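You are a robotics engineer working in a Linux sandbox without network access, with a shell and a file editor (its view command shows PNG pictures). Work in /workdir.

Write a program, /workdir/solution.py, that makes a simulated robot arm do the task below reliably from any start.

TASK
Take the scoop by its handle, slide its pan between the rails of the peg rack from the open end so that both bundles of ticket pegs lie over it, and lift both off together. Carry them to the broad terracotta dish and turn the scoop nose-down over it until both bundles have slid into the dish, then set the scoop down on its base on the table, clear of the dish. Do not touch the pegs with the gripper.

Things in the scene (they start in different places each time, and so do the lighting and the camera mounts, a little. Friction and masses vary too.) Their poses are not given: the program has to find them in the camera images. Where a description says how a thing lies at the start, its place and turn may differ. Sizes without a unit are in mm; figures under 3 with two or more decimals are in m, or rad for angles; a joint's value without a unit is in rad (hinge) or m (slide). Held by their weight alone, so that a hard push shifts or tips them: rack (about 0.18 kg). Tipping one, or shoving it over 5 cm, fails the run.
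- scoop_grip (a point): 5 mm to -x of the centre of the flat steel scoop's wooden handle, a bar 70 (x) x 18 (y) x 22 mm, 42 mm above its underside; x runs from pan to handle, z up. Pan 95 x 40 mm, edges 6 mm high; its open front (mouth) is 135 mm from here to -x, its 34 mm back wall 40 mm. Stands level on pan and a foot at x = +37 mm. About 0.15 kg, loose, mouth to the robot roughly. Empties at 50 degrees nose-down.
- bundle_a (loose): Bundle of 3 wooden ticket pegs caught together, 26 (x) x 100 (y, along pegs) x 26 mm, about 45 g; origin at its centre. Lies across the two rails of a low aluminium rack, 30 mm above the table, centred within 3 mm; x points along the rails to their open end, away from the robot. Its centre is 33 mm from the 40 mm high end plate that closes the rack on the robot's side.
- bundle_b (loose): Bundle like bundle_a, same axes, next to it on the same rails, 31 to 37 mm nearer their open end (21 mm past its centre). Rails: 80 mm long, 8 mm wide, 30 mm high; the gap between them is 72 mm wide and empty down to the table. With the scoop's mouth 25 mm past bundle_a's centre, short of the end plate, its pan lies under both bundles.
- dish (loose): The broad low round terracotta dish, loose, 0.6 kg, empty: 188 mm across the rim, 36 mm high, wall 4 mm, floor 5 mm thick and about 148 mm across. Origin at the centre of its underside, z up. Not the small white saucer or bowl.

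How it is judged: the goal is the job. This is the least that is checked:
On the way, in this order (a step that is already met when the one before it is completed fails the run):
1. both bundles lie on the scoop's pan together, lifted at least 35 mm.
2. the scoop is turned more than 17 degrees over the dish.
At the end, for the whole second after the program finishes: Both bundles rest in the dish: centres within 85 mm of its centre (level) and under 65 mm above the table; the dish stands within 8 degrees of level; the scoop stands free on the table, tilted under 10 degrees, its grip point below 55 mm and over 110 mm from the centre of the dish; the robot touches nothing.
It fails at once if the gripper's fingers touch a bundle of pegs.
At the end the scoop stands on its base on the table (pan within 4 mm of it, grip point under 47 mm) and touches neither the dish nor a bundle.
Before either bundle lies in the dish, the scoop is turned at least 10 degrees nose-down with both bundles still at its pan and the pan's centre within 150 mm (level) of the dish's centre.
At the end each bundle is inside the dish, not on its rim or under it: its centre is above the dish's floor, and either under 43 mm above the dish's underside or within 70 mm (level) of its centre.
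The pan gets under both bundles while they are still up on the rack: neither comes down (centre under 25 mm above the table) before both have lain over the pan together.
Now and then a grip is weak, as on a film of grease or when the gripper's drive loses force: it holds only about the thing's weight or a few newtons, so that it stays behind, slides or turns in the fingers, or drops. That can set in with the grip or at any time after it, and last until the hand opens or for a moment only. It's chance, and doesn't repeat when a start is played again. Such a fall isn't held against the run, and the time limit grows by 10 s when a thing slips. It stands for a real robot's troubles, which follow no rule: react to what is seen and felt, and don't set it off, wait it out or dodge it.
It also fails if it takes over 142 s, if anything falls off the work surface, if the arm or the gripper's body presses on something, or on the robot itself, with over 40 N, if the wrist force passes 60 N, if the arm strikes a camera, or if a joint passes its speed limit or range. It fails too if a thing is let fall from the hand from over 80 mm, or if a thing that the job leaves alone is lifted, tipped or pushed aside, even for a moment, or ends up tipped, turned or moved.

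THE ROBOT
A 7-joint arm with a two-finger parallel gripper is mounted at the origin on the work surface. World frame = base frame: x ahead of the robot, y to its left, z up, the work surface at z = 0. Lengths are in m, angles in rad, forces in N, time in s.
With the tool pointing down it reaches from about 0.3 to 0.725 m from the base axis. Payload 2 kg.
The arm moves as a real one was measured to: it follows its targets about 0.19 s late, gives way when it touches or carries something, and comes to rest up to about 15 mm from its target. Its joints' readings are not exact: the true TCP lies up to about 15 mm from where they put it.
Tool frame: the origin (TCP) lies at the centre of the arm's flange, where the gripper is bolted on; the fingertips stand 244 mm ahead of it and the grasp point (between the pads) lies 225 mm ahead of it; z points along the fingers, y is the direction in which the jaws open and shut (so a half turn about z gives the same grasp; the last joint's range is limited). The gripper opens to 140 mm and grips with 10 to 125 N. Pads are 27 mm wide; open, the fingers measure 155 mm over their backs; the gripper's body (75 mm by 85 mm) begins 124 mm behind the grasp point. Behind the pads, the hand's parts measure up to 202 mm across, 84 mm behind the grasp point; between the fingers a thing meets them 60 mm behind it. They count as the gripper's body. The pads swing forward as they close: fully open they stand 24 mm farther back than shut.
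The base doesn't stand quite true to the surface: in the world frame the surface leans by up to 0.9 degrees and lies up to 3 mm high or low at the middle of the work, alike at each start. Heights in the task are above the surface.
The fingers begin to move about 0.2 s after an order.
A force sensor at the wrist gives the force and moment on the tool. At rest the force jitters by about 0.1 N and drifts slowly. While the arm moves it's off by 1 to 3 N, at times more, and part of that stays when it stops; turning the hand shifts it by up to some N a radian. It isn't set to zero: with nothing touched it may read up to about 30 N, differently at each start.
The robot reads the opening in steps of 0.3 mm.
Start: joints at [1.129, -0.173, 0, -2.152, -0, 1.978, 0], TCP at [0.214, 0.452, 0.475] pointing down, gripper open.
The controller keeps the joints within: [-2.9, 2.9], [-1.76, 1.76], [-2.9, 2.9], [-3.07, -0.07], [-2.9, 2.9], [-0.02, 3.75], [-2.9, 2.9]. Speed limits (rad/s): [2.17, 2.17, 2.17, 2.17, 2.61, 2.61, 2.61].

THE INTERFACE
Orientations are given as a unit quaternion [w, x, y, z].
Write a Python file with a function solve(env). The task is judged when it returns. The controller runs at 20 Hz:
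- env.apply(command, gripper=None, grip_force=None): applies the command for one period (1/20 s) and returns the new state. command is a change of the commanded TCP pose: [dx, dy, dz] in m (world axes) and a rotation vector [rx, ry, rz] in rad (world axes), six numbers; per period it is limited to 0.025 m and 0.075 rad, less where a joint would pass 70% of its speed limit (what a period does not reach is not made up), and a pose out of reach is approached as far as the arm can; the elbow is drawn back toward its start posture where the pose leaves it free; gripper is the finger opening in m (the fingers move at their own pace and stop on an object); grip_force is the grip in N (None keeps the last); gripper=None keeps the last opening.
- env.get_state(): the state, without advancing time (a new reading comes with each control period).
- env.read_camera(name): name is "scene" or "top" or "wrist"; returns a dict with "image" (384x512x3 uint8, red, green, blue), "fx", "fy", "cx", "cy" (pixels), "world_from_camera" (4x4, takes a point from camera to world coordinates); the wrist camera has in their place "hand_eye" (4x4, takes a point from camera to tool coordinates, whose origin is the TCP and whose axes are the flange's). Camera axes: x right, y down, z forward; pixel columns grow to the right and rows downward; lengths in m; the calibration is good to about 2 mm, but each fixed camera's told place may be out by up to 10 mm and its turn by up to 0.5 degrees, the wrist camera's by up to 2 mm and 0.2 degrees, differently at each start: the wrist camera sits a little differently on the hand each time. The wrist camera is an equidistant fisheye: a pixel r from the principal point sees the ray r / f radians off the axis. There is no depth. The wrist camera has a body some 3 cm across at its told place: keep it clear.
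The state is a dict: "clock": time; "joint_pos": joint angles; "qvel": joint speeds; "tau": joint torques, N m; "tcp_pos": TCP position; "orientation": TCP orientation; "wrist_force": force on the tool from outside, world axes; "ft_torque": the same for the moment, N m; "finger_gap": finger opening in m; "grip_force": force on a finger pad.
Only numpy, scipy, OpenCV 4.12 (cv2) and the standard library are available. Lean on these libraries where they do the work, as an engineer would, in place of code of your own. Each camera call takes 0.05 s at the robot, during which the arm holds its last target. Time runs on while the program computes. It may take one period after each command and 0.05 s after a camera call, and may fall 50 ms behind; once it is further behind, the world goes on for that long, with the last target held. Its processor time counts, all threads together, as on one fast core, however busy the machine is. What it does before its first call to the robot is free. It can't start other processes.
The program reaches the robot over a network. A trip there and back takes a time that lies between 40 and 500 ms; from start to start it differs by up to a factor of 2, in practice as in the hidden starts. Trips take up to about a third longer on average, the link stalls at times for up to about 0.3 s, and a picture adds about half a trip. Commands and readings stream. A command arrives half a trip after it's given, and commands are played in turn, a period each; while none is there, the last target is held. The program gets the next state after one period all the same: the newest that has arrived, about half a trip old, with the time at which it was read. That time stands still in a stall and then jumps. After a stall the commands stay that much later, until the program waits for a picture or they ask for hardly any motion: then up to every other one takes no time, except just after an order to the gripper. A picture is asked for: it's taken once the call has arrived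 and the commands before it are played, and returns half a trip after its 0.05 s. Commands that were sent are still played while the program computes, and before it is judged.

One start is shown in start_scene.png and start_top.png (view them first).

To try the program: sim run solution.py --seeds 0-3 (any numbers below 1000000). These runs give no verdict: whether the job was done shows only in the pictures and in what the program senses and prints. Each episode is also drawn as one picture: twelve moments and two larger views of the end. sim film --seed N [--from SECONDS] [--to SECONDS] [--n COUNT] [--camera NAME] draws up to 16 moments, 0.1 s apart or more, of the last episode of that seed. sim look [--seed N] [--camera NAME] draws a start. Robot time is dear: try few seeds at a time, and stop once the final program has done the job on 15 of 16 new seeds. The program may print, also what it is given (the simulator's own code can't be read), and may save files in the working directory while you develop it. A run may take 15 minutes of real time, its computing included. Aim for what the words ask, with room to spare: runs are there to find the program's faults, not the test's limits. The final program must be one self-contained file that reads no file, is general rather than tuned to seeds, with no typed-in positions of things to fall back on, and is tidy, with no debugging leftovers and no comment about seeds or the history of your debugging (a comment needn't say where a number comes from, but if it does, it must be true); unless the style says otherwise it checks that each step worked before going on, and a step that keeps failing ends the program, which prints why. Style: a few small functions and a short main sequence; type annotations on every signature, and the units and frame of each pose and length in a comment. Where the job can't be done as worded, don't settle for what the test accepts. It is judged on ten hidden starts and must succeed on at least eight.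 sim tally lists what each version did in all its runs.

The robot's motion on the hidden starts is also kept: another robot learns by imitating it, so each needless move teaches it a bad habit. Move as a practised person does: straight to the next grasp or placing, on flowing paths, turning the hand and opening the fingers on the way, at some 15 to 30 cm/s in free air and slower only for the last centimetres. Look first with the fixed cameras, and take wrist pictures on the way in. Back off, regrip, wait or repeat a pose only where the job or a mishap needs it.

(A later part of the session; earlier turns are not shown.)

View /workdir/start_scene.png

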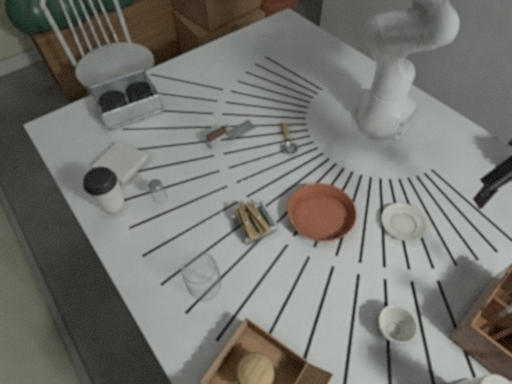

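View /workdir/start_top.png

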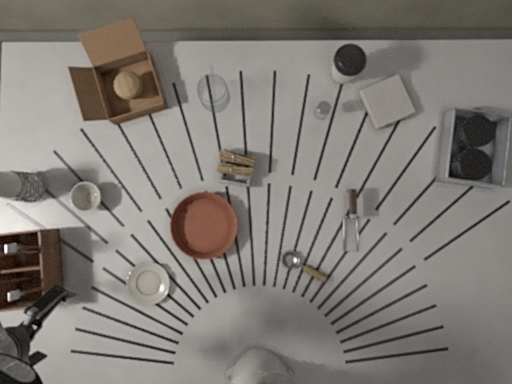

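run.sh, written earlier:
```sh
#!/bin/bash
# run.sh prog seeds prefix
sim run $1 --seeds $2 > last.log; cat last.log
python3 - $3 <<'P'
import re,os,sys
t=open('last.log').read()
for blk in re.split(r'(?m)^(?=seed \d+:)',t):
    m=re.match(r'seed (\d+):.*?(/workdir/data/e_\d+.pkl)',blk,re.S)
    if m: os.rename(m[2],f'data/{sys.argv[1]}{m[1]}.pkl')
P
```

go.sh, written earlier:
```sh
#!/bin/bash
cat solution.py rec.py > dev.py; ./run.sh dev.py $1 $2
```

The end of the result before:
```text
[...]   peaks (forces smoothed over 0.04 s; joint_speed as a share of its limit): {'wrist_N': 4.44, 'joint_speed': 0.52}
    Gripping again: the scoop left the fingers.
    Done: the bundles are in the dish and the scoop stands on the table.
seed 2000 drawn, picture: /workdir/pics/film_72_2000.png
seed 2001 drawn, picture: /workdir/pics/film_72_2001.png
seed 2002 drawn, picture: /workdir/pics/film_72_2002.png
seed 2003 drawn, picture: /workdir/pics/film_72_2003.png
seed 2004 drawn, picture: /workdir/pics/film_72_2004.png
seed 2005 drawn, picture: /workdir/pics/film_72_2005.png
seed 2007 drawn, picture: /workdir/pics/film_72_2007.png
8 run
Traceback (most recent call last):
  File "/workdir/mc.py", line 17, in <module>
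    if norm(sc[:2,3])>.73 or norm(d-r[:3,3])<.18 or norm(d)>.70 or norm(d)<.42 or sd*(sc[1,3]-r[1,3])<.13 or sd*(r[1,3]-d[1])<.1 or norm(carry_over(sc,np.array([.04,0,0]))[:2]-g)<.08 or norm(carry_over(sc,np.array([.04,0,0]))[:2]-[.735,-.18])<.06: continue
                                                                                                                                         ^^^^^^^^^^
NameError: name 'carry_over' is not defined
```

```bash
cd /workdir && cat solution.py && cat go.sh rec.py t8.py
```

```bash
cd /workdir && sim look --seed 2006 --camera top; ls -t pics | head
```

```text
"""Scoop two bundles of pegs off their rack and pour them into the terracotta dish.

Lengths are in m, angles in rad, forces in N. A pose is a 4x4 matrix, in the world frame
unless its comment names another. The frames of the things:
  scoop: origin at the grip point, x from pan to handle, z up
  mouth: the scoop's axes, origin on the underside of the pan's front edge
  rack:  origin on the table under bundle_a, x toward the rails' open end, z up
"""
from __future__ import annotations

from dataclasses import dataclass
from operator import itemgetter
from typing import Any, NamedTuple, Sequence

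import cv2
import numpy as np
from numpy.linalg import inv, norm
from scipy.optimize import differential_evolution
from scipy.spatial.transform import Rotation

Array = np.ndarray


class Failed(Exception):
    """A step did not work."""


class BadGrip(Failed):
    """A failure that a fresh grip on the scoop can mend."""


class Box(NamedTuple):
    """A part of a thing: opposite corners (m, the thing's frame), and whether it is wood."""
    low: tuple[float, float, float]
    high: tuple[float, float, float]
    wood: bool = False


def pose(xyz: Sequence[float], yaw: float = 0.0, dip: float = 0.0, roll: float = 0.0) -> Array:
    """Pose at xyz (m, parent frame); a positive dip lowers the -x end, the scoop's nose."""
    out = np.eye(4)
    out[:3, :3] = Rotation.from_euler("ZYX", [yaw, -dip, roll]).as_matrix()
    out[:3, 3] = xyz
    return out


def coords(frame: Array) -> Array:
    """x, y, z (m), yaw, dip and roll (rad) of a pose in its parent frame."""
    return np.r_[frame[:3, 3], Rotation.from_matrix(frame[:3, :3]).as_euler("ZYX") * [1, -1, 1]]


def raised(frame: Array, height: float) -> Array:
    """A pose (world) moved straight up by height (m)."""
    return pose([0, 0, height]) @ frame


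def transform(frame: Array, points: Array) -> Array:
    """Points (m) given in a frame, expressed in its parent frame."""
    return points @ frame[:3, :3].T + frame[:3, 3]


# Outlines as the cameras see them: m, scoop frame and rack frame.
HANDLE = Box((-0.028, -0.0088, 0.008), (0.039, 0.0088, 0.010), wood=True)      # its top, inside the bevel
STEEL = [Box((-0.135, -0.0197, -0.042), (-0.040, 0.0197, -0.037)),
         Box((-0.040, -0.0197, -0.042), (-0.038, 0.0197, -0.008))]
HANDLE_FRONT = Box((-0.028, -0.0088, 0.008), (-0.014, 0.0088, 0.010), wood=True)
BUNDLES = [Box((x - 0.013, -0.050, 0.030), (x + 0.013, 0.050, 0.046), wood=True) for x in (0, 0.034)]
BOTH_BUNDLES = Box(BUNDLES[0].low, BUNDLES[1].high, wood=True)
END_PLATE = Box((-0.038, -0.044, 0.039), (-0.033, 0.044, 0.040))
GRIP_HEIGHT = 0.042                                   # m, grip point above the scoop's underside
DISH_RADIUS, DISH_HEIGHT = 0.094, 0.036               # m
MOUTH = pose([-0.135, 0, -GRIP_HEIGHT])               # mouth pose, scoop frame
TAIL = np.array([0.175, 0, 0])                        # m, mouth frame: under the handle's end
GRASP = pose([0, 0, 0.225], roll=np.pi)               # tool pose, scoop frame: camera over the pan
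UNDER = pose([-0.020, 0, 0.009])                      # mouth pose, rack frame: pan under both bundles
LOADED = 0.040                                        # m of the pan's length; one bundle covers 26 mm

PERIOD = 0.05                                         # s
FAST, CARRY, SLOW = 0.30, 0.22, 0.08                  # m/s
TURN_RATES = np.array([0.7, 0.45, 0.45])              # rad/s in yaw, dip and roll
GRIP_FORCE, FIRM = 50.0, 37.0                         # N on a pad: ordered, and the least that will do
PRESS_LIMIT = 25.0                                    # N at the wrist
EMPTY_GAP = 0.010                                     # m between the fingers; the handle is 18 mm wide
REACH = 0.76                                          # m from the base axis, farthest place searched
WORK_AREA = 0.69                                      # m from the base axis; tall things may stand beyond it
CELL = 0.002                                          # m, grid of a plan view
TRIES = 4


# ---------------------------------------------------------------- seeing

class Shot:
    """A picture and where it was taken from."""

    def __init__(self, camera: dict[str, Any], tool: Array) -> None:
        """tool: the measured tool pose, world frame; the camera's pose, eye, is in the world frame too."""
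        self.camera = camera
        self.fisheye = "hand_eye" in camera
        self.eye = tool @ camera["hand_eye"] if self.fisheye else camera["world_from_camera"]
        log = np.log(cv2.GaussianBlur(camera["image"].astype(np.float32), (0, 0), 0.7) + 12)
        self.light = log[..., 1].copy()
        tint = log - self.light[..., None]
        tint -= np.median(tint[::4, ::4], axis=(0, 1))    # most of any view is the white table
        self.warm = np.clip((tint[..., 0] - tint[..., 2]) / 0.25, 0, 1)    # wood or terracotta
        self.clay = self.warm * (tint[..., 0] > 0.63 * (tint[..., 0] - tint[..., 2]))    # redder than wood

    def project(self, points: Array) -> Array:
        """Pixels of points (m, world frame)."""
        x, y, z = np.moveaxis(transform(inv(self.eye), points), -1, 0)
        r = np.hypot(x, y) + 1e-9
        scale = np.arctan2(r, z) / r if self.fisheye else 1 / z
        c = self.camera
        return np.stack([c["fx"] * x * scale + c["cx"], c["fy"] * y * scale + c["cy"]], -1).astype(np.float32)


def sample(image: Array, pixels: Array) -> Array:
    """The image's values at a 2-D array of pixels."""
    return cv2.remap(image, pixels, None, cv2.INTER_LINEAR, borderMode=cv2.BORDER_REPLICATE)


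def grid(centre: Sequence[float], half: float) -> Array:
    """A level square of points around centre; m, in the frame of centre."""
    steps = np.arange(-round(half / CELL), round(half / CELL) + 1) * CELL
    x, y = np.meshgrid(steps, steps, indexing="ij")
    return np.dstack([x, y, 0 * x]) + centre


def search(shot: Shot, box: Box, near: Array, span: float, turn: float, dark: bool = False) -> tuple[Array, float]:
    """Pose (world) and score (up to 1) of a thing, by a wooden box of it that has no other wood around it.

    It is sought within span (m) and turn (rad) of the pose near (world); dark wood must also be darker than the table.
    """
    margin = 0.07                                     # m, half the template's side
    points = grid(near[:3, 3] + [0, 0, box.high[2]], span + margin)
    pixels = shot.project(points)
    warm, light = sample(shot.warm, pixels), sample(shot.light, pixels)
    warm = np.clip(2 * warm - 0.2, 0, 1)              # a glare leaves little of the colour
    cut = round(margin / CELL)
    places = points[cut:-cut, cut:-cut] - [0, 0, box.high[2]]
    in_reach = (norm(places[..., :2], axis=2) < REACH).astype(np.uint8)
    found = []
    for yaw in coords(near)[3] + np.linspace(-turn, turn, 2 * round(turn / 0.08) + 1):
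        local = transform(pose([0, 0, 0], -yaw), grid([0, 0, 0], margin))[..., :2]
        gap = np.maximum(box.low[:2] - local, local - box.high[:2]).max(axis=2)
        inside, around = (np.float32(m / m.sum()) for m in (gap < 0, (gap > 0.005) & (gap < 0.022)))
        score = cv2.matchTemplate(warm, inside - 2 * around, cv2.TM_CCORR)
        if dark:
            score += np.minimum(cv2.matchTemplate(light, around - inside, cv2.TM_CCORR), 0.6) - 0.6
        _, best, _, (col, row) = cv2.minMaxLoc(score, in_reach)
        found.append((pose(places[row, col], yaw), best))
    return max(found, key=itemgetter(1))


def outline(boxes: Sequence[Box], eye: Array) -> tuple[Array, Array, Array]:
    """Level edges of the boxes' outlines as seen from eye: points, outward normals, wood flags (m, thing's frame)."""
    rows = []
    for box in boxes:
        corners = np.array([box.low, box.high])
        for along, across, side in ((0, 1, 0), (0, 1, 1), (1, 0, 0), (1, 0, 1)):
            sign = 2 * side - 1
            face_seen = sign * (eye[across] - corners[side, across]) > 0
            for place in np.arange(box.low[along] + 0.002, box.high[along] - 0.001, 0.002 if along else 0.003):
                row = np.zeros(7)
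                row[[along, across, 2]] = place, corners[side, across], corners[0 if face_seen else 1, 2]
                row[[3 + across, 6]] = sign, box.wood
                rows.append(row)
    rows = np.array(rows)
    for box in boxes:
        hits = (np.array([box.low, box.high])[:, None] - eye) / (rows[:, :3] + 0.0005 * rows[:, 3:6] - eye)
        enter, leave = hits.min(axis=0).max(axis=1), hits.max(axis=0).min(axis=1)
        rows = rows[(enter > leave) | (enter > 1)]
    return rows[:, :3], rows[:, 3:6], rows[:, 6] > 0


def fit(shot: Shot, boxes: Sequence[Box], guess: Array, leeway: Sequence[float]) -> tuple[Array, float]:
    """Pose (world) that lays the boxes' outline on the picture's edges, and its support (0 to 1).

    leeway: how far x, y, z (m), yaw and dip may differ from the guess, in the guess's frame.
    """
    points, normals, wood = outline(boxes, transform(inv(guess), shot.eye[:3, 3]))
    outward = shot.project(transform(guess, points + 0.001 * normals)) - shot.project(transform(guess, points))
    outward /= norm(outward, axis=1, keepdims=True)

    def support(shares: Array) -> Array:              # one column per candidate, in shares of the leeway
        shifts = shares.T * leeway
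        turns = Rotation.from_euler("ZY", shifts[:, 3:] * [1, -1]).as_matrix()
        pixels = shot.project(transform(guess, points @ turns.transpose(0, 2, 1) + shifts[:, None, :3]))
        colour = sample(shot.warm, pixels - 1.2 * outward) - sample(shot.warm, pixels + 1.2 * outward)
        shade = np.abs(sample(shot.light, pixels - outward) - sample(shot.light, pixels + outward))
        return np.where(wood, 1.3 * colour, shade / (shade + 0.1)).mean(axis=1)

    def cost(shares: Array) -> Array:
        return 0.02 * (shares ** 2).sum(axis=0) - support(shares)

    best = differential_evolution(cost, [(-1, 1)] * 5, x0=np.zeros(5), popsize=12, maxiter=45, tol=0, polish=False,
                                  vectorized=True, updating="deferred", rng=0).x
    shift = best * leeway
    return guess @ pose(shift[:3], *shift[3:]), float(support(best[:, None])[0])


def covered(shot: Shot, scoop: Array, over_dish: bool = False) -> float:
    """How much (m) of the pan of a scoop (pose, world) bundles cover; pegs well below it look too short to count."""
    colour = shot.warm - shot.clay if over_dish else shot.warm
    points = grid([-0.088, 0, -0.020], 0.070)         # scoop frame, at the height of the pegs
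    points = points[np.abs(points[:, 0, 0] + 0.088) < 0.050]
    wood = (sample(colour, shot.project(transform(scoop, points))) > 0.5).astype(np.uint8)
    wood, across = cv2.morphologyEx(wood, cv2.MORPH_OPEN, np.ones((2, 2))), points[0, :, 1]
    nearby = cv2.dilate(wood, np.ones((11, 1))) > 0   # lets the pegs lie askew
    length = np.where(nearby, across, -1).max(axis=1) - np.where(nearby, across, 1).min(axis=1)
    over_pan = wood[:, np.abs(across) < 0.018].mean(axis=1) > 0.4
    return CELL * np.count_nonzero(over_pan & (length > 0.092))


def find_dish(shot: Shot) -> Array | None:
    """Centre of the dish's underside (m, world frame): the round terracotta patch of its size."""
    points = grid([REACH / 2, 0, DISH_HEIGHT], REACH)
    clay = (sample(shot.clay, shot.project(points)) > 0.5).astype(np.uint8)
    clay = cv2.morphologyEx(clay, cv2.MORPH_OPEN, np.ones((7, 7)))
    for contour in cv2.findContours(clay, cv2.RETR_EXTERNAL, cv2.CHAIN_APPROX_SIMPLE)[0]:
        (col, row), radius = cv2.minEnclosingCircle(contour)
        is_round = cv2.contourArea(cv2.convexHull(contour)) > 0.8 * np.pi * radius ** 2
        if is_round and abs(radius * CELL - DISH_RADIUS) < 0.015:
            return points[round(row), round(col)] * [1, 1, 0]
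    return None


# ---------------------------------------------------------------- moving

class Arm:
    """The robot, its commanded pose and its hold on the scoop."""

    def __init__(self, env: Any) -> None:
        self.env = env
        self.state = env.get_state()
        self.target = self.tool()                     # commanded tool pose, world frame
        self.grasp = GRASP                            # tool pose, scoop frame
        self.holding = False
        self.idle_force = self.state["wrist_force"]   # N, world axes: the sensor's reading with nothing touched

    def tool(self) -> Array:
        """Measured tool pose, world frame."""
        out = pose(self.state["tcp_pos"])
        out[:3, :3] = Rotation.from_quat(self.state["orientation"], scalar_first=True).as_matrix()
        return out

    def scoop(self) -> Array:
        """Measured pose of the held scoop, world frame."""
        return self.tool() @ inv(self.grasp)

    def step(self, target: Array, opening: float | None = None) -> None:
        """Command a tool pose (world) and a finger opening (m) for one period."""
        turn = Rotation.from_matrix(target[:3, :3] @ self.target[:3, :3].T).as_rotvec()
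        shift = target[:3, 3] - self.target[:3, 3]
        self.state = self.env.apply(np.r_[shift, turn], gripper=opening, grip_force=GRIP_FORCE)
        self.target = target
        if norm(self.state["wrist_force"] - self.idle_force) > PRESS_LIMIT:
            raise Failed("the hand presses on something")
        if self.holding and self.state["finger_gap"] < EMPTY_GAP:
            raise BadGrip("the scoop left the fingers")

    def move(self, legs: Sequence[tuple[Array, float]], lead: Array = np.eye(4), opening: float | None = None) -> None:
        """Take the frame lead (pose, scoop frame) through legs of (pose in the world, m/s), rounding the corners."""
        tool_in_lead = inv(lead) @ self.grasp
        stops = np.array([coords(self.target @ inv(tool_in_lead))] + [coords(goal) for goal, _ in legs])
        ways = np.diff(stops, axis=0)
        speeds = [speed for _, speed in legs]
        spans = np.maximum(norm(ways[:, :3], axis=1) / speeds, norm(ways[:, 3:] / TURN_RATES, axis=1))    # s
        times = np.r_[0, np.cumsum(spans + 1e-6)]
        end, finish = times[-1], min(times[-1] / 2, 0.1)      # s; the finish is taken at a third of the speed
        window = np.hanning(13)[1:-1]
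        ticks = np.arange(2 - len(window), (end + 2 * finish) / PERIOD + len(window)) * PERIOD
        ticks = np.interp(ticks, [0, end - finish, end + 2 * finish], [0, end - finish, end])
        path = [np.convolve(np.interp(ticks, times, axis), window / window.sum(), "valid") for axis in stops.T]
        for place in np.transpose(path):
            self.step(pose(place[:3], *place[3:]) @ tool_in_lead, opening)

    def fingers(self, opening: float) -> float:
        """Send the fingers to an opening (m); returns the gap (m) at which they come to rest."""
        for _ in range(45):
            self.step(self.target, opening)
            gap = self.state["finger_gap"]
            if abs(gap - opening) < 0.008 or (gap > opening and self.state["grip_force"] > FIRM):
                break
        return gap

    def look(self, name: str = "wrist") -> Shot:
        """Take a picture; for the wrist camera, once the arm has caught up with its target."""
        for _ in range(4 if name == "wrist" else 0):
            self.step(self.target)
        camera = self.env.read_camera(name)
        self.state = self.env.get_state()
        lag = coords(inv(self.target) @ self.tool())  # m and rad, tool frame
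        if norm(lag[:3]) > 0.018 or norm(lag[3:]) > 0.05:     # the controller has cut a move short
            self.target = self.tool()
        return Shot(camera, self.tool())


# ---------------------------------------------------------------- the job

@dataclass
class Job:
    """What is known of the things; m, world frame."""
    scoop: Array                                      # pose in which it last stood
    rack: Array                                       # pose
    dish: Array                                       # centre of its underside
    home: Array | None = None                         # pose in which the scoop stood at the start
    carried_off: bool = False                         # the bundles have been taken away from the rack


def survey(arm: Arm) -> Job:
    """Find the things roughly with the top camera."""
    for _ in range(TRIES):
        shot = arm.look("top")
        scoop, scoop_score = search(shot, HANDLE, pose([REACH / 2, 0, GRIP_HEIGHT]), 0.5, 0.48, dark=True)
        rack, rack_score = search(shot, BOTH_BUNDLES, pose([REACH / 2, 0, 0]), 0.4, 0.48)
        dish = find_dish(shot)
        if scoop_score > 0.25 and rack_score > 0.5 and dish is not None:
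            return Job(scoop, rack, dish)
    raise Failed("the top camera does not show the scoop, the bundles and the dish")


def locate_scoop(arm: Arm, near: Array, opening: float) -> Array:
    """Scoop pose (world) from above a pose near it, with the fingers at an opening (m)."""
    for height, span, turn in ((0.09, 0.05, 0.24), (0.19, 0.15, 0.8)):      # m, m, rad
        arm.move([(raised(near, height), FAST)], opening=opening)
        shot = arm.look()
        rough, _ = search(shot, HANDLE, near, span, turn, dark=True)
        scoop, support = fit(shot, [HANDLE, *STEEL], rough, [0.008, 0.008, 0.014, 0.12, 0])
        if support > 0.38:
            return scoop
    raise Failed("the scoop is not to be seen standing on its base")


def check_force(arm: Arm) -> None:
    """Make sure that the fingers press hard enough for a loaded scoop."""
    if arm.state["grip_force"] < FIRM:
        raise BadGrip("the fingers have lost their force")


def pick_up(arm: Arm, job: Job) -> None:
    """Grip the scoop's handle from above."""
    scoop = locate_scoop(arm, job.scoop, 0.10)
    if job.home is None:                              # the top camera's error is much the same for all things
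        error = (scoop - job.scoop)[:3, 3]            # m, world frame
        job.home, job.rack, job.dish = scoop, pose(error) @ job.rack, job.dish + error
    job.scoop = scoop
    arm.move([(raised(scoop, 0.03), 0.16), (scoop, SLOW)], opening=0.05)
    if not EMPTY_GAP < arm.fingers(0) < 0.022:        # m
        raise BadGrip("the fingers did not close on the handle")
    check_force(arm)
    x, _, z, _, dip, _ = coords(GRASP @ inv(arm.tool()) @ scoop)     # the fingers centre and square the rest
    arm.grasp, arm.holding = inv(pose([x, 0, z], dip=dip)) @ GRASP, True


def check_grip(arm: Arm, shot: Shot) -> None:
    """Make sure that the empty scoop still sits in the fingers about as it was gripped; allow for a slight turn."""
    seen, support = fit(shot, [HANDLE_FRONT, *STEEL], arm.scoop(), [0.010, 0.004, 0, 0.03, 0.4])
    dip = coords(inv(arm.scoop()) @ seen)[4]          # rad, about the grip point
    if support < 0.42 or abs(dip) > 0.14:
        raise BadGrip("the scoop has turned in the fingers")
    if dip > 0.04:
        arm.grasp = pose([0, 0, 0], dip=-dip) @ arm.grasp


def travel_height(*mouths: Array) -> float:
    """Height (m) of the pan on a level way between mouth poses (world): more if the tail leaves the work area."""
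    outside = any(norm(transform(mouth, TAIL)[:2]) > WORK_AREA for mouth in mouths)
    return 0.130 if outside else 0.078


def locate_rack(arm: Arm, job: Job) -> None:
    """From beside the rack, check the grip and refine the rack's pose, and the dish's place with it."""
    shot = arm.look()
    check_force(arm)
    check_grip(arm, shot)
    rough, score = search(shot, BOTH_BUNDLES, job.rack, 0.04, 0.24)
    if score < 0.5:
        raise Failed("the two bundles do not lie on the rack")
    rack, _ = fit(shot, [*BUNDLES, END_PLATE], rough, [0.008, 0.008, 0.003, 0.12, 0])
    job.rack, job.dish = rack, job.dish + (rack - job.rack)[:3, 3]


def entry(rack: Array, side: float, height: float) -> list[tuple[Array, float]]:
    """The mouth's legs (world pose, m/s) from a height (m) on one side of a rack (pose, world) to under the bundles."""
    # Nose-down keeps the tail high. Where it must leave the work area, it is also steered to the middle.
    tail, steer, dip = transform(rack @ pose([0.04, 0, 0]), TAIL), 0.0, 0.35      # m, world frame; rad; rad
    if norm(tail) > WORK_AREA + 0.02:
        steer, dip = np.clip((np.clip(tail[1], -0.08, 0.02) - tail[1]) / TAIL[0], -0.35, 0.35), 0.6
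    legs = [(pose([-0.005, 0.035 * side, height], 0.5 * steer, 0.4 * dip), 0.2),      # m, rack frame
            (pose([0.064, 0.003 * side, 0.076], steer, 0.8 * dip), 0.2),
            (pose([0.071, 0, 0.010], steer, dip), 0.13),
            (pose([0.044, -0.008 * steer, 0.007], steer, 0.72 * dip), SLOW),
            (pose([0.020, -0.014 * steer, 0.006], 0.65 * steer, 0.28 * dip), SLOW),
            (UNDER, SLOW)]
    return [(rack @ place, speed) for place, speed in legs]


def slide_in(arm: Arm, job: Job) -> None:
    """Look at the rack from beside it, swing round to its open end and slide the pan in."""
    start = job.scoop @ MOUTH                         # mouth pose, world frame
    along, across, _ = transform(inv(job.rack), start[:3, 3])         # m, rack frame
    if -0.04 < along < 0.09 and abs(across) < 0.02:   # regripped in line with the rails
        arm.move([(job.rack @ pose([along, 0, UNDER[2, 3]]), 0.05), (job.rack @ UNDER, SLOW)], MOUTH)
        return
    side = np.sign(across)
    beside = job.rack @ pose([-0.06, 0.108 * side - 0.004, 0])        # mouth pose, world frame
    height = travel_height(start, beside, job.rack @ UNDER)
    arm.move([(raised(start, height - 0.005), 0.2), (raised(beside, height), FAST)], MOUTH)
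    locate_rack(arm, job)
    arm.move(entry(job.rack, side, height), MOUTH)


def lift(arm: Arm, job: Job) -> None:
    """Make sure that both bundles lie over the pan, and raise them off the rails."""
    for _ in range(TRIES):
        shot = arm.look()
        check_force(arm)
        rack, support = fit(shot, [*BUNDLES, END_PLATE], job.rack, [0.012, 0.012, 0, 0.08, 0])
        job.rack = rack if support > 0.35 else job.rack
        miss = (job.rack @ UNDER - arm.scoop() @ MOUTH)[:3, 3] * [1, 1, 0]    # m, world frame
        mouth = pose(miss) @ arm.target @ inv(arm.grasp) @ MOUTH              # corrected target, world frame
        if norm(miss) < 0.012 and covered(shot, arm.scoop()) >= LOADED:
            break
        arm.move([(mouth, SLOW)], MOUTH)
    else:
        raise Failed("the pan does not get under both bundles")
    top = pose(mouth[:3, 3] + [0, 0, 0.064], coords(mouth)[3], dip=-0.04)    # mouth pose, world frame
    arm.move([(raised(mouth, 0.005), 0.06), (raised(mouth, 0.025), SLOW), (top, 0.15)], MOUTH)
    if covered(arm.look(), arm.scoop()) < LOADED:
        raise BadGrip("the bundles did not come up with the pan")


def pouring_frame(job: Job) -> Array:
    """Pose (world) at the dish's centre, turned so that the tail stays in the work area and the hand off the base."""
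    bearing, distance = np.arctan2(job.dish[1], job.dish[0]), norm(job.dish[:2])
    span, keep_off = 0.2, 0.41                        # m: dish to tail and to leaning wrist; wrist to base axis
    tail_inside = (WORK_AREA ** 2 - distance ** 2 - span ** 2) / (2 * span * distance)
    wrist_clear = (distance ** 2 + span ** 2 - keep_off ** 2) / (2 * span * distance)
    askew = np.arccos(np.clip(min(tail_inside, wrist_clear), -0.2, 1))
    return pose(job.dish, bearing - np.sign(job.dish[1] - job.rack[1, 3]) * askew)


def pour(arm: Arm, job: Job) -> None:
    """Carry the bundles to the dish and tip them in."""
    over = pouring_frame(job)
    start = arm.target @ inv(arm.grasp) @ MOUTH       # mouth poses, world frame
    arrival = over @ pose([0.035, 0, 0], dip=-0.03)
    height = travel_height(start, arrival)
    job.carried_off = True
    arm.move([(raised(start @ pose([-0.025, 0, 0]), height + 0.005 - start[2, 3]), 0.15),
              (raised(arrival, height), CARRY),
              (over @ pose([0.033, 0, 0.052], dip=0.3), 0.12),            # m, pouring frame
              (over @ pose([0.033, 0, 0.044], dip=0.9), SLOW)], MOUTH)
    for _ in range(TRIES):
        if covered(arm.look(), arm.scoop(), over_dish=True) < LOADED / 2:
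            return
        arm.move([(over @ pose([0.045, 0, 0.060], dip=1.05), SLOW)], MOUTH)
    raise Failed("a bundle stays on the pan")


def put_back(arm: Arm, job: Job) -> None:
    """Stand the scoop where it stood at the start, the one place known to be free."""
    x, y, _, yaw, dip, _ = coords(arm.target @ inv(arm.grasp))       # m and rad, world frame
    arm.move([(pose([x, y, 0.21], yaw, 0.75 * dip), 0.2), (raised(job.home, 0.125), 0.26)])
    check_grip(arm, arm.look())
    arm.move([(raised(job.home, 0.02), 0.22), (job.home, 0.06)])
    arm.holding, job.scoop = False, job.home
    arm.fingers(0.06)
    locate_scoop(arm, job.home, 0.06)


def let_go(arm: Arm, job: Job) -> None:
    """After a mishap: lay the scoop down if it is still held, note where it is, and lift the hand clear."""
    if arm.holding:
        arm.holding = False
        x, y, height, yaw, _, _ = coords(arm.scoop())                 # m and rad, world frame
        job.scoop = pose([x, y, job.home[2, 3]], yaw)
        if arm.state["finger_gap"] > EMPTY_GAP:
            # It may hang nose-down, so the grip comes down on an arc around the mouth.
            radius = norm(MOUTH[:3, 3])               # m; the arc's poses are in the frame of the laid scoop
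            angles = np.linspace(np.arcsin(min(height / radius, 0.99)), np.arcsin(GRIP_HEIGHT / radius), 5)
            arc = [pose(MOUTH[:3, 3] + radius * np.array([np.cos(a), 0, np.sin(a)])) for a in angles]
            go_home = job.carried_off or height > radius
            job.scoop = job.home if go_home else job.scoop @ pose([-arc[0][0, 3], 0, 0])
            arm.move([(job.scoop @ place, 0.1) for place in arc])
    arm.grasp = GRASP
    arm.fingers(0.05)
    hand = arm.target @ inv(GRASP)                    # pose of the grasp point, world frame
    arm.move([(raised(hand, max(0.0, 0.12 - hand[2, 3])), 0.2)])


def check_dish(arm: Arm, job: Job) -> None:
    """Make sure that the top camera shows more wood in the dish than one bundle has."""
    shot = arm.look("top")
    centre = find_dish(shot)
    points = grid((job.dish if centre is None else centre) + [0, 0, 0.02], DISH_RADIUS)
    inside = norm(points - points.mean(axis=(0, 1)), axis=2) < 0.9 * DISH_RADIUS
    area = np.count_nonzero(sample(shot.warm - shot.clay, shot.project(points))[inside] > 0.5) * CELL ** 2
    if area < 1.2 * 0.026 * 0.100:                    # m^2
        raise Failed("the dish does not show two bundles")


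def do_job(arm: Arm, job: Job) -> None:
    """Run the steps that are still to do, with a fresh grip after each mishap."""
    for _ in range(TRIES):
        try:
            pick_up(arm, job)
            if not job.carried_off:
                slide_in(arm, job)
                lift(arm, job)
                pour(arm, job)
            put_back(arm, job)
            return
        except Failed as mishap:
            let_go(arm, job)
            if not isinstance(mishap, BadGrip):
                raise
            print(f"Gripping again: {mishap}.")
    raise Failed("the grip keeps failing")


def solve(env: Any) -> None:
    """Do the task, or print why not."""
    arm = Arm(env)
    try:
        job = survey(arm)
        do_job(arm, job)
        check_dish(arm, job)
        print("Done: the bundles are in the dish and the scoop stands on the table.")
    except Failed as reason:
        print(f"Stopped: {reason}.")
#!/bin/bash
cat solution.py rec.py > dev.py; ./run.sh dev.py $1 $2

import pickle as _p, time as _t, traceback as _tb
_solve = solve
class _Rec:
    def __init__(s, env): s.env=env; s.log=[]; s.pics=[]; s.calls=[]
    def get_state(s):
        r=s.env.get_state(); s.calls.append(('s',r)); return r
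    def apply(s,c,gripper=None,grip_force=None):
        r=s.env.apply(c,gripper=gripper,grip_force=grip_force); s.log.append((np.array(c),gripper,r)); s.calls.append(('a',r)); return r
    def read_camera(s,n):
        c=s.env.read_camera(n); st=s.env.get_state(); s.pics.append((n,c,st,len(s.log))); s.calls.append(('c',c)); print('  [%s t=%.1f]'%(n,st['clock'])); return c
def solve(env):
    np.set_printoptions(suppress=True,linewidth=200)
    r=_Rec(env)
    try: _solve(r)
    except Exception: print(_tb.format_exc())
    finally:
        f='/workdir/data/e_%d.pkl'%_t.time_ns(); _p.dump((r.log,r.pics,r.calls),open(f,'wb')); print(f)
from util import *
np.set_printoptions(precision=3)
def wipe(sh,T,r):
    c=dict(sh.camera); im=c['image'].copy(); u,v=sh.project(T[None,:3,3])[0]; cv2.circle(im,(int(u),int(v)),r,np.median(im,(0,1)).tolist(),-1); c['image']=im; return Shot(c,sh.tool)
for i in range(24):
  d=pickle.load(open(f'data/s{i}.pkl','rb')); o=''
  for cam in ('top','scene'):
    sh=Shot(d[cam],None); di=find_dish(sh)
    r,q=search(sh,BOTH_BUNDLES,pose([.38,0,0]),.4,.48); _,q2=search(wipe(sh,r,25),BOTH_BUNDLES,pose([.38,0,0]),.4,.48)
    sc,s1=search(sh,HANDLE,pose([.38,0,.042]),.5,.48,True); s2c,s2=search(wipe(sh,sc,18),HANDLE,pose([.38,0,.042]),.5,.48,True)
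    o+=' | %s %.2f/%.2f %s %.2f/%.2f %s'%(sc[:2,3],s1,s2,r[:2,3],q,q2,None if di is None else di[:2])
  print(i,o)
for n,x in (('b0',(.54,.32,0)),('b1',(.588,-.28,-.1)),('c13',(.61,.127,-.2)),('c14',(.526,-.185,.13)),('c20',(.54,.32,.26))):
    sh=shots(n)[1]; near=pose([x[0],x[1],.042],x[2]); a,s1=search(sh,HANDLE,near,.15,.8,True); print(n,coords(a),s1,search(wipe(sh,a,48),HANDLE,near,.15,.8,True)[1])
```

```text
picture: /workdir/pics/look_7.png
look_7.png
film_72_2007.png
film_72_2005.png
film_72_2004.png
film_72_2003.png
film_72_2002.png
film_72_2001.png
film_72_2000.png
m0.png
film_64_12.png
```

View /workdir/pics/look_7.png

```bash
cd /workdir && ./go.sh 2006 n; cat util.py run.sh; sed -i 's/carry_over/transform/g' util.py mc.py t*.py cl.py; ls data | head -80
```

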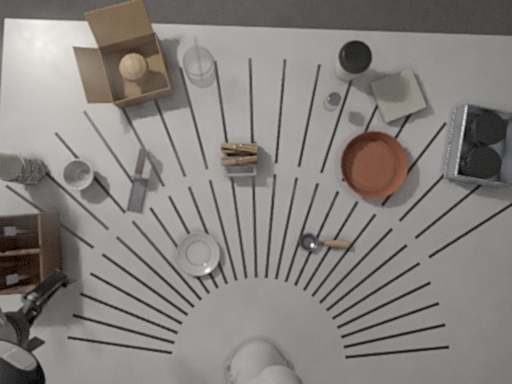

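```text
seed 2006: ran (4.92 s, 0.82 s of it while the program computed)
  peaks (forces smoothed over 0.04 s; joint_speed as a share of its limit): {'wrist_N': 0.06, 'joint_speed': 0.0}
  printed:
      [top t=0.4]
      [top t=1.3]
      [top t=2.3]
      [top t=3.2]
    Stopped: the top camera does not show the scoop, the bundles and the dish.
    /workdir/data/e_1799224323796534401.pkl
1 run
import pickle,time
from solution import *
np.set_printoptions(suppress=True,linewidth=200,precision=4)
def tool(s):
    out = pose(s["tcp_pos"]); out[:3, :3] = Rotation.from_quat(s["orientation"], scalar_first=True).as_matrix(); return out
def shots(n):
    log,pics,_=pickle.load(open(f'data/{n}.pkl','rb')); return [Shot(p[1],tool(p[2])) for p in pics]
def draw(shot,boxes,T,k=4,w=60,h=110):
    p=outline(boxes,carry_over(inv(T),shot.eye[:3,3]))[0]; px=shot.project(carry_over(T,p))
    im=cv2.resize(shot.camera['image'],None,fx=k,fy=k,interpolation=cv2.INTER_CUBIC); im=(im*1.3).clip(0,255).astype('u1')
    for u,v in (px+.5)*k-.5: cv2.circle(im,(int(round(u)),int(round(v))),1,(0,255,0),-1)
    c=(px.min(0)+px.max(0))/2*k
    return cv2.getRectSubPix(im,(2*w*k,2*h*k),(float(int(c[0]))+.5,float(int(c[1]))+.5))
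def sheet(ims,n):
    while len(ims)%n: ims.append(ims[0]*0)
    cv2.imwrite('pics/m0.png',np.vstack([np.hstack(ims[i:i+n]) for i in range(0,len(ims),n)])[:,:,::-1])
#!/bin/bash
# run.sh prog seeds prefix
sim run $1 --seeds $2 > last.log; cat last.log
python3 - $3 <<'P'
import re,os,sys
t=open('last.log').read()
for blk in re.split(r'(?m)^(?=seed \d+:)',t):
    m=re.match(r'seed (\d+):.*?(/workdir/data/e_\d+.pkl)',blk,re.S)
    if m: os.rename(m[2],f'data/{sys.argv[1]}{m[1]}.pkl')
P
a0.pkl
a1.pkl
b0.pkl
b1.pkl
b2.pkl
b3.pkl
c13.pkl
c14.pkl
c18.pkl
c20.pkl
d14.pkl
d20.pkl
i20.pkl
j2.pkl
j3.pkl
k0.pkl
k12.pkl
k2.pkl
k9.pkl
n100.pkl
n101.pkl
n102.pkl
n103.pkl
n104.pkl
n105.pkl
n106.pkl
n107.pkl
n108.pkl
n109.pkl
n110.pkl
n111.pkl
n112.pkl
n2006.pkl
s0.pkl
s1.pkl
s10.pkl
s11.pkl
s12.pkl
s13.pkl
s14.pkl
s15.pkl
s16.pkl
s17.pkl
s18.pkl
s19.pkl
s2.pkl
s20.pkl
s21.pkl
s22.pkl
s23.pkl
s3.pkl
s4.pkl
s5.pkl
s6.pkl
s7.pkl
s8.pkl
s9.pkl
x1.pkl
```

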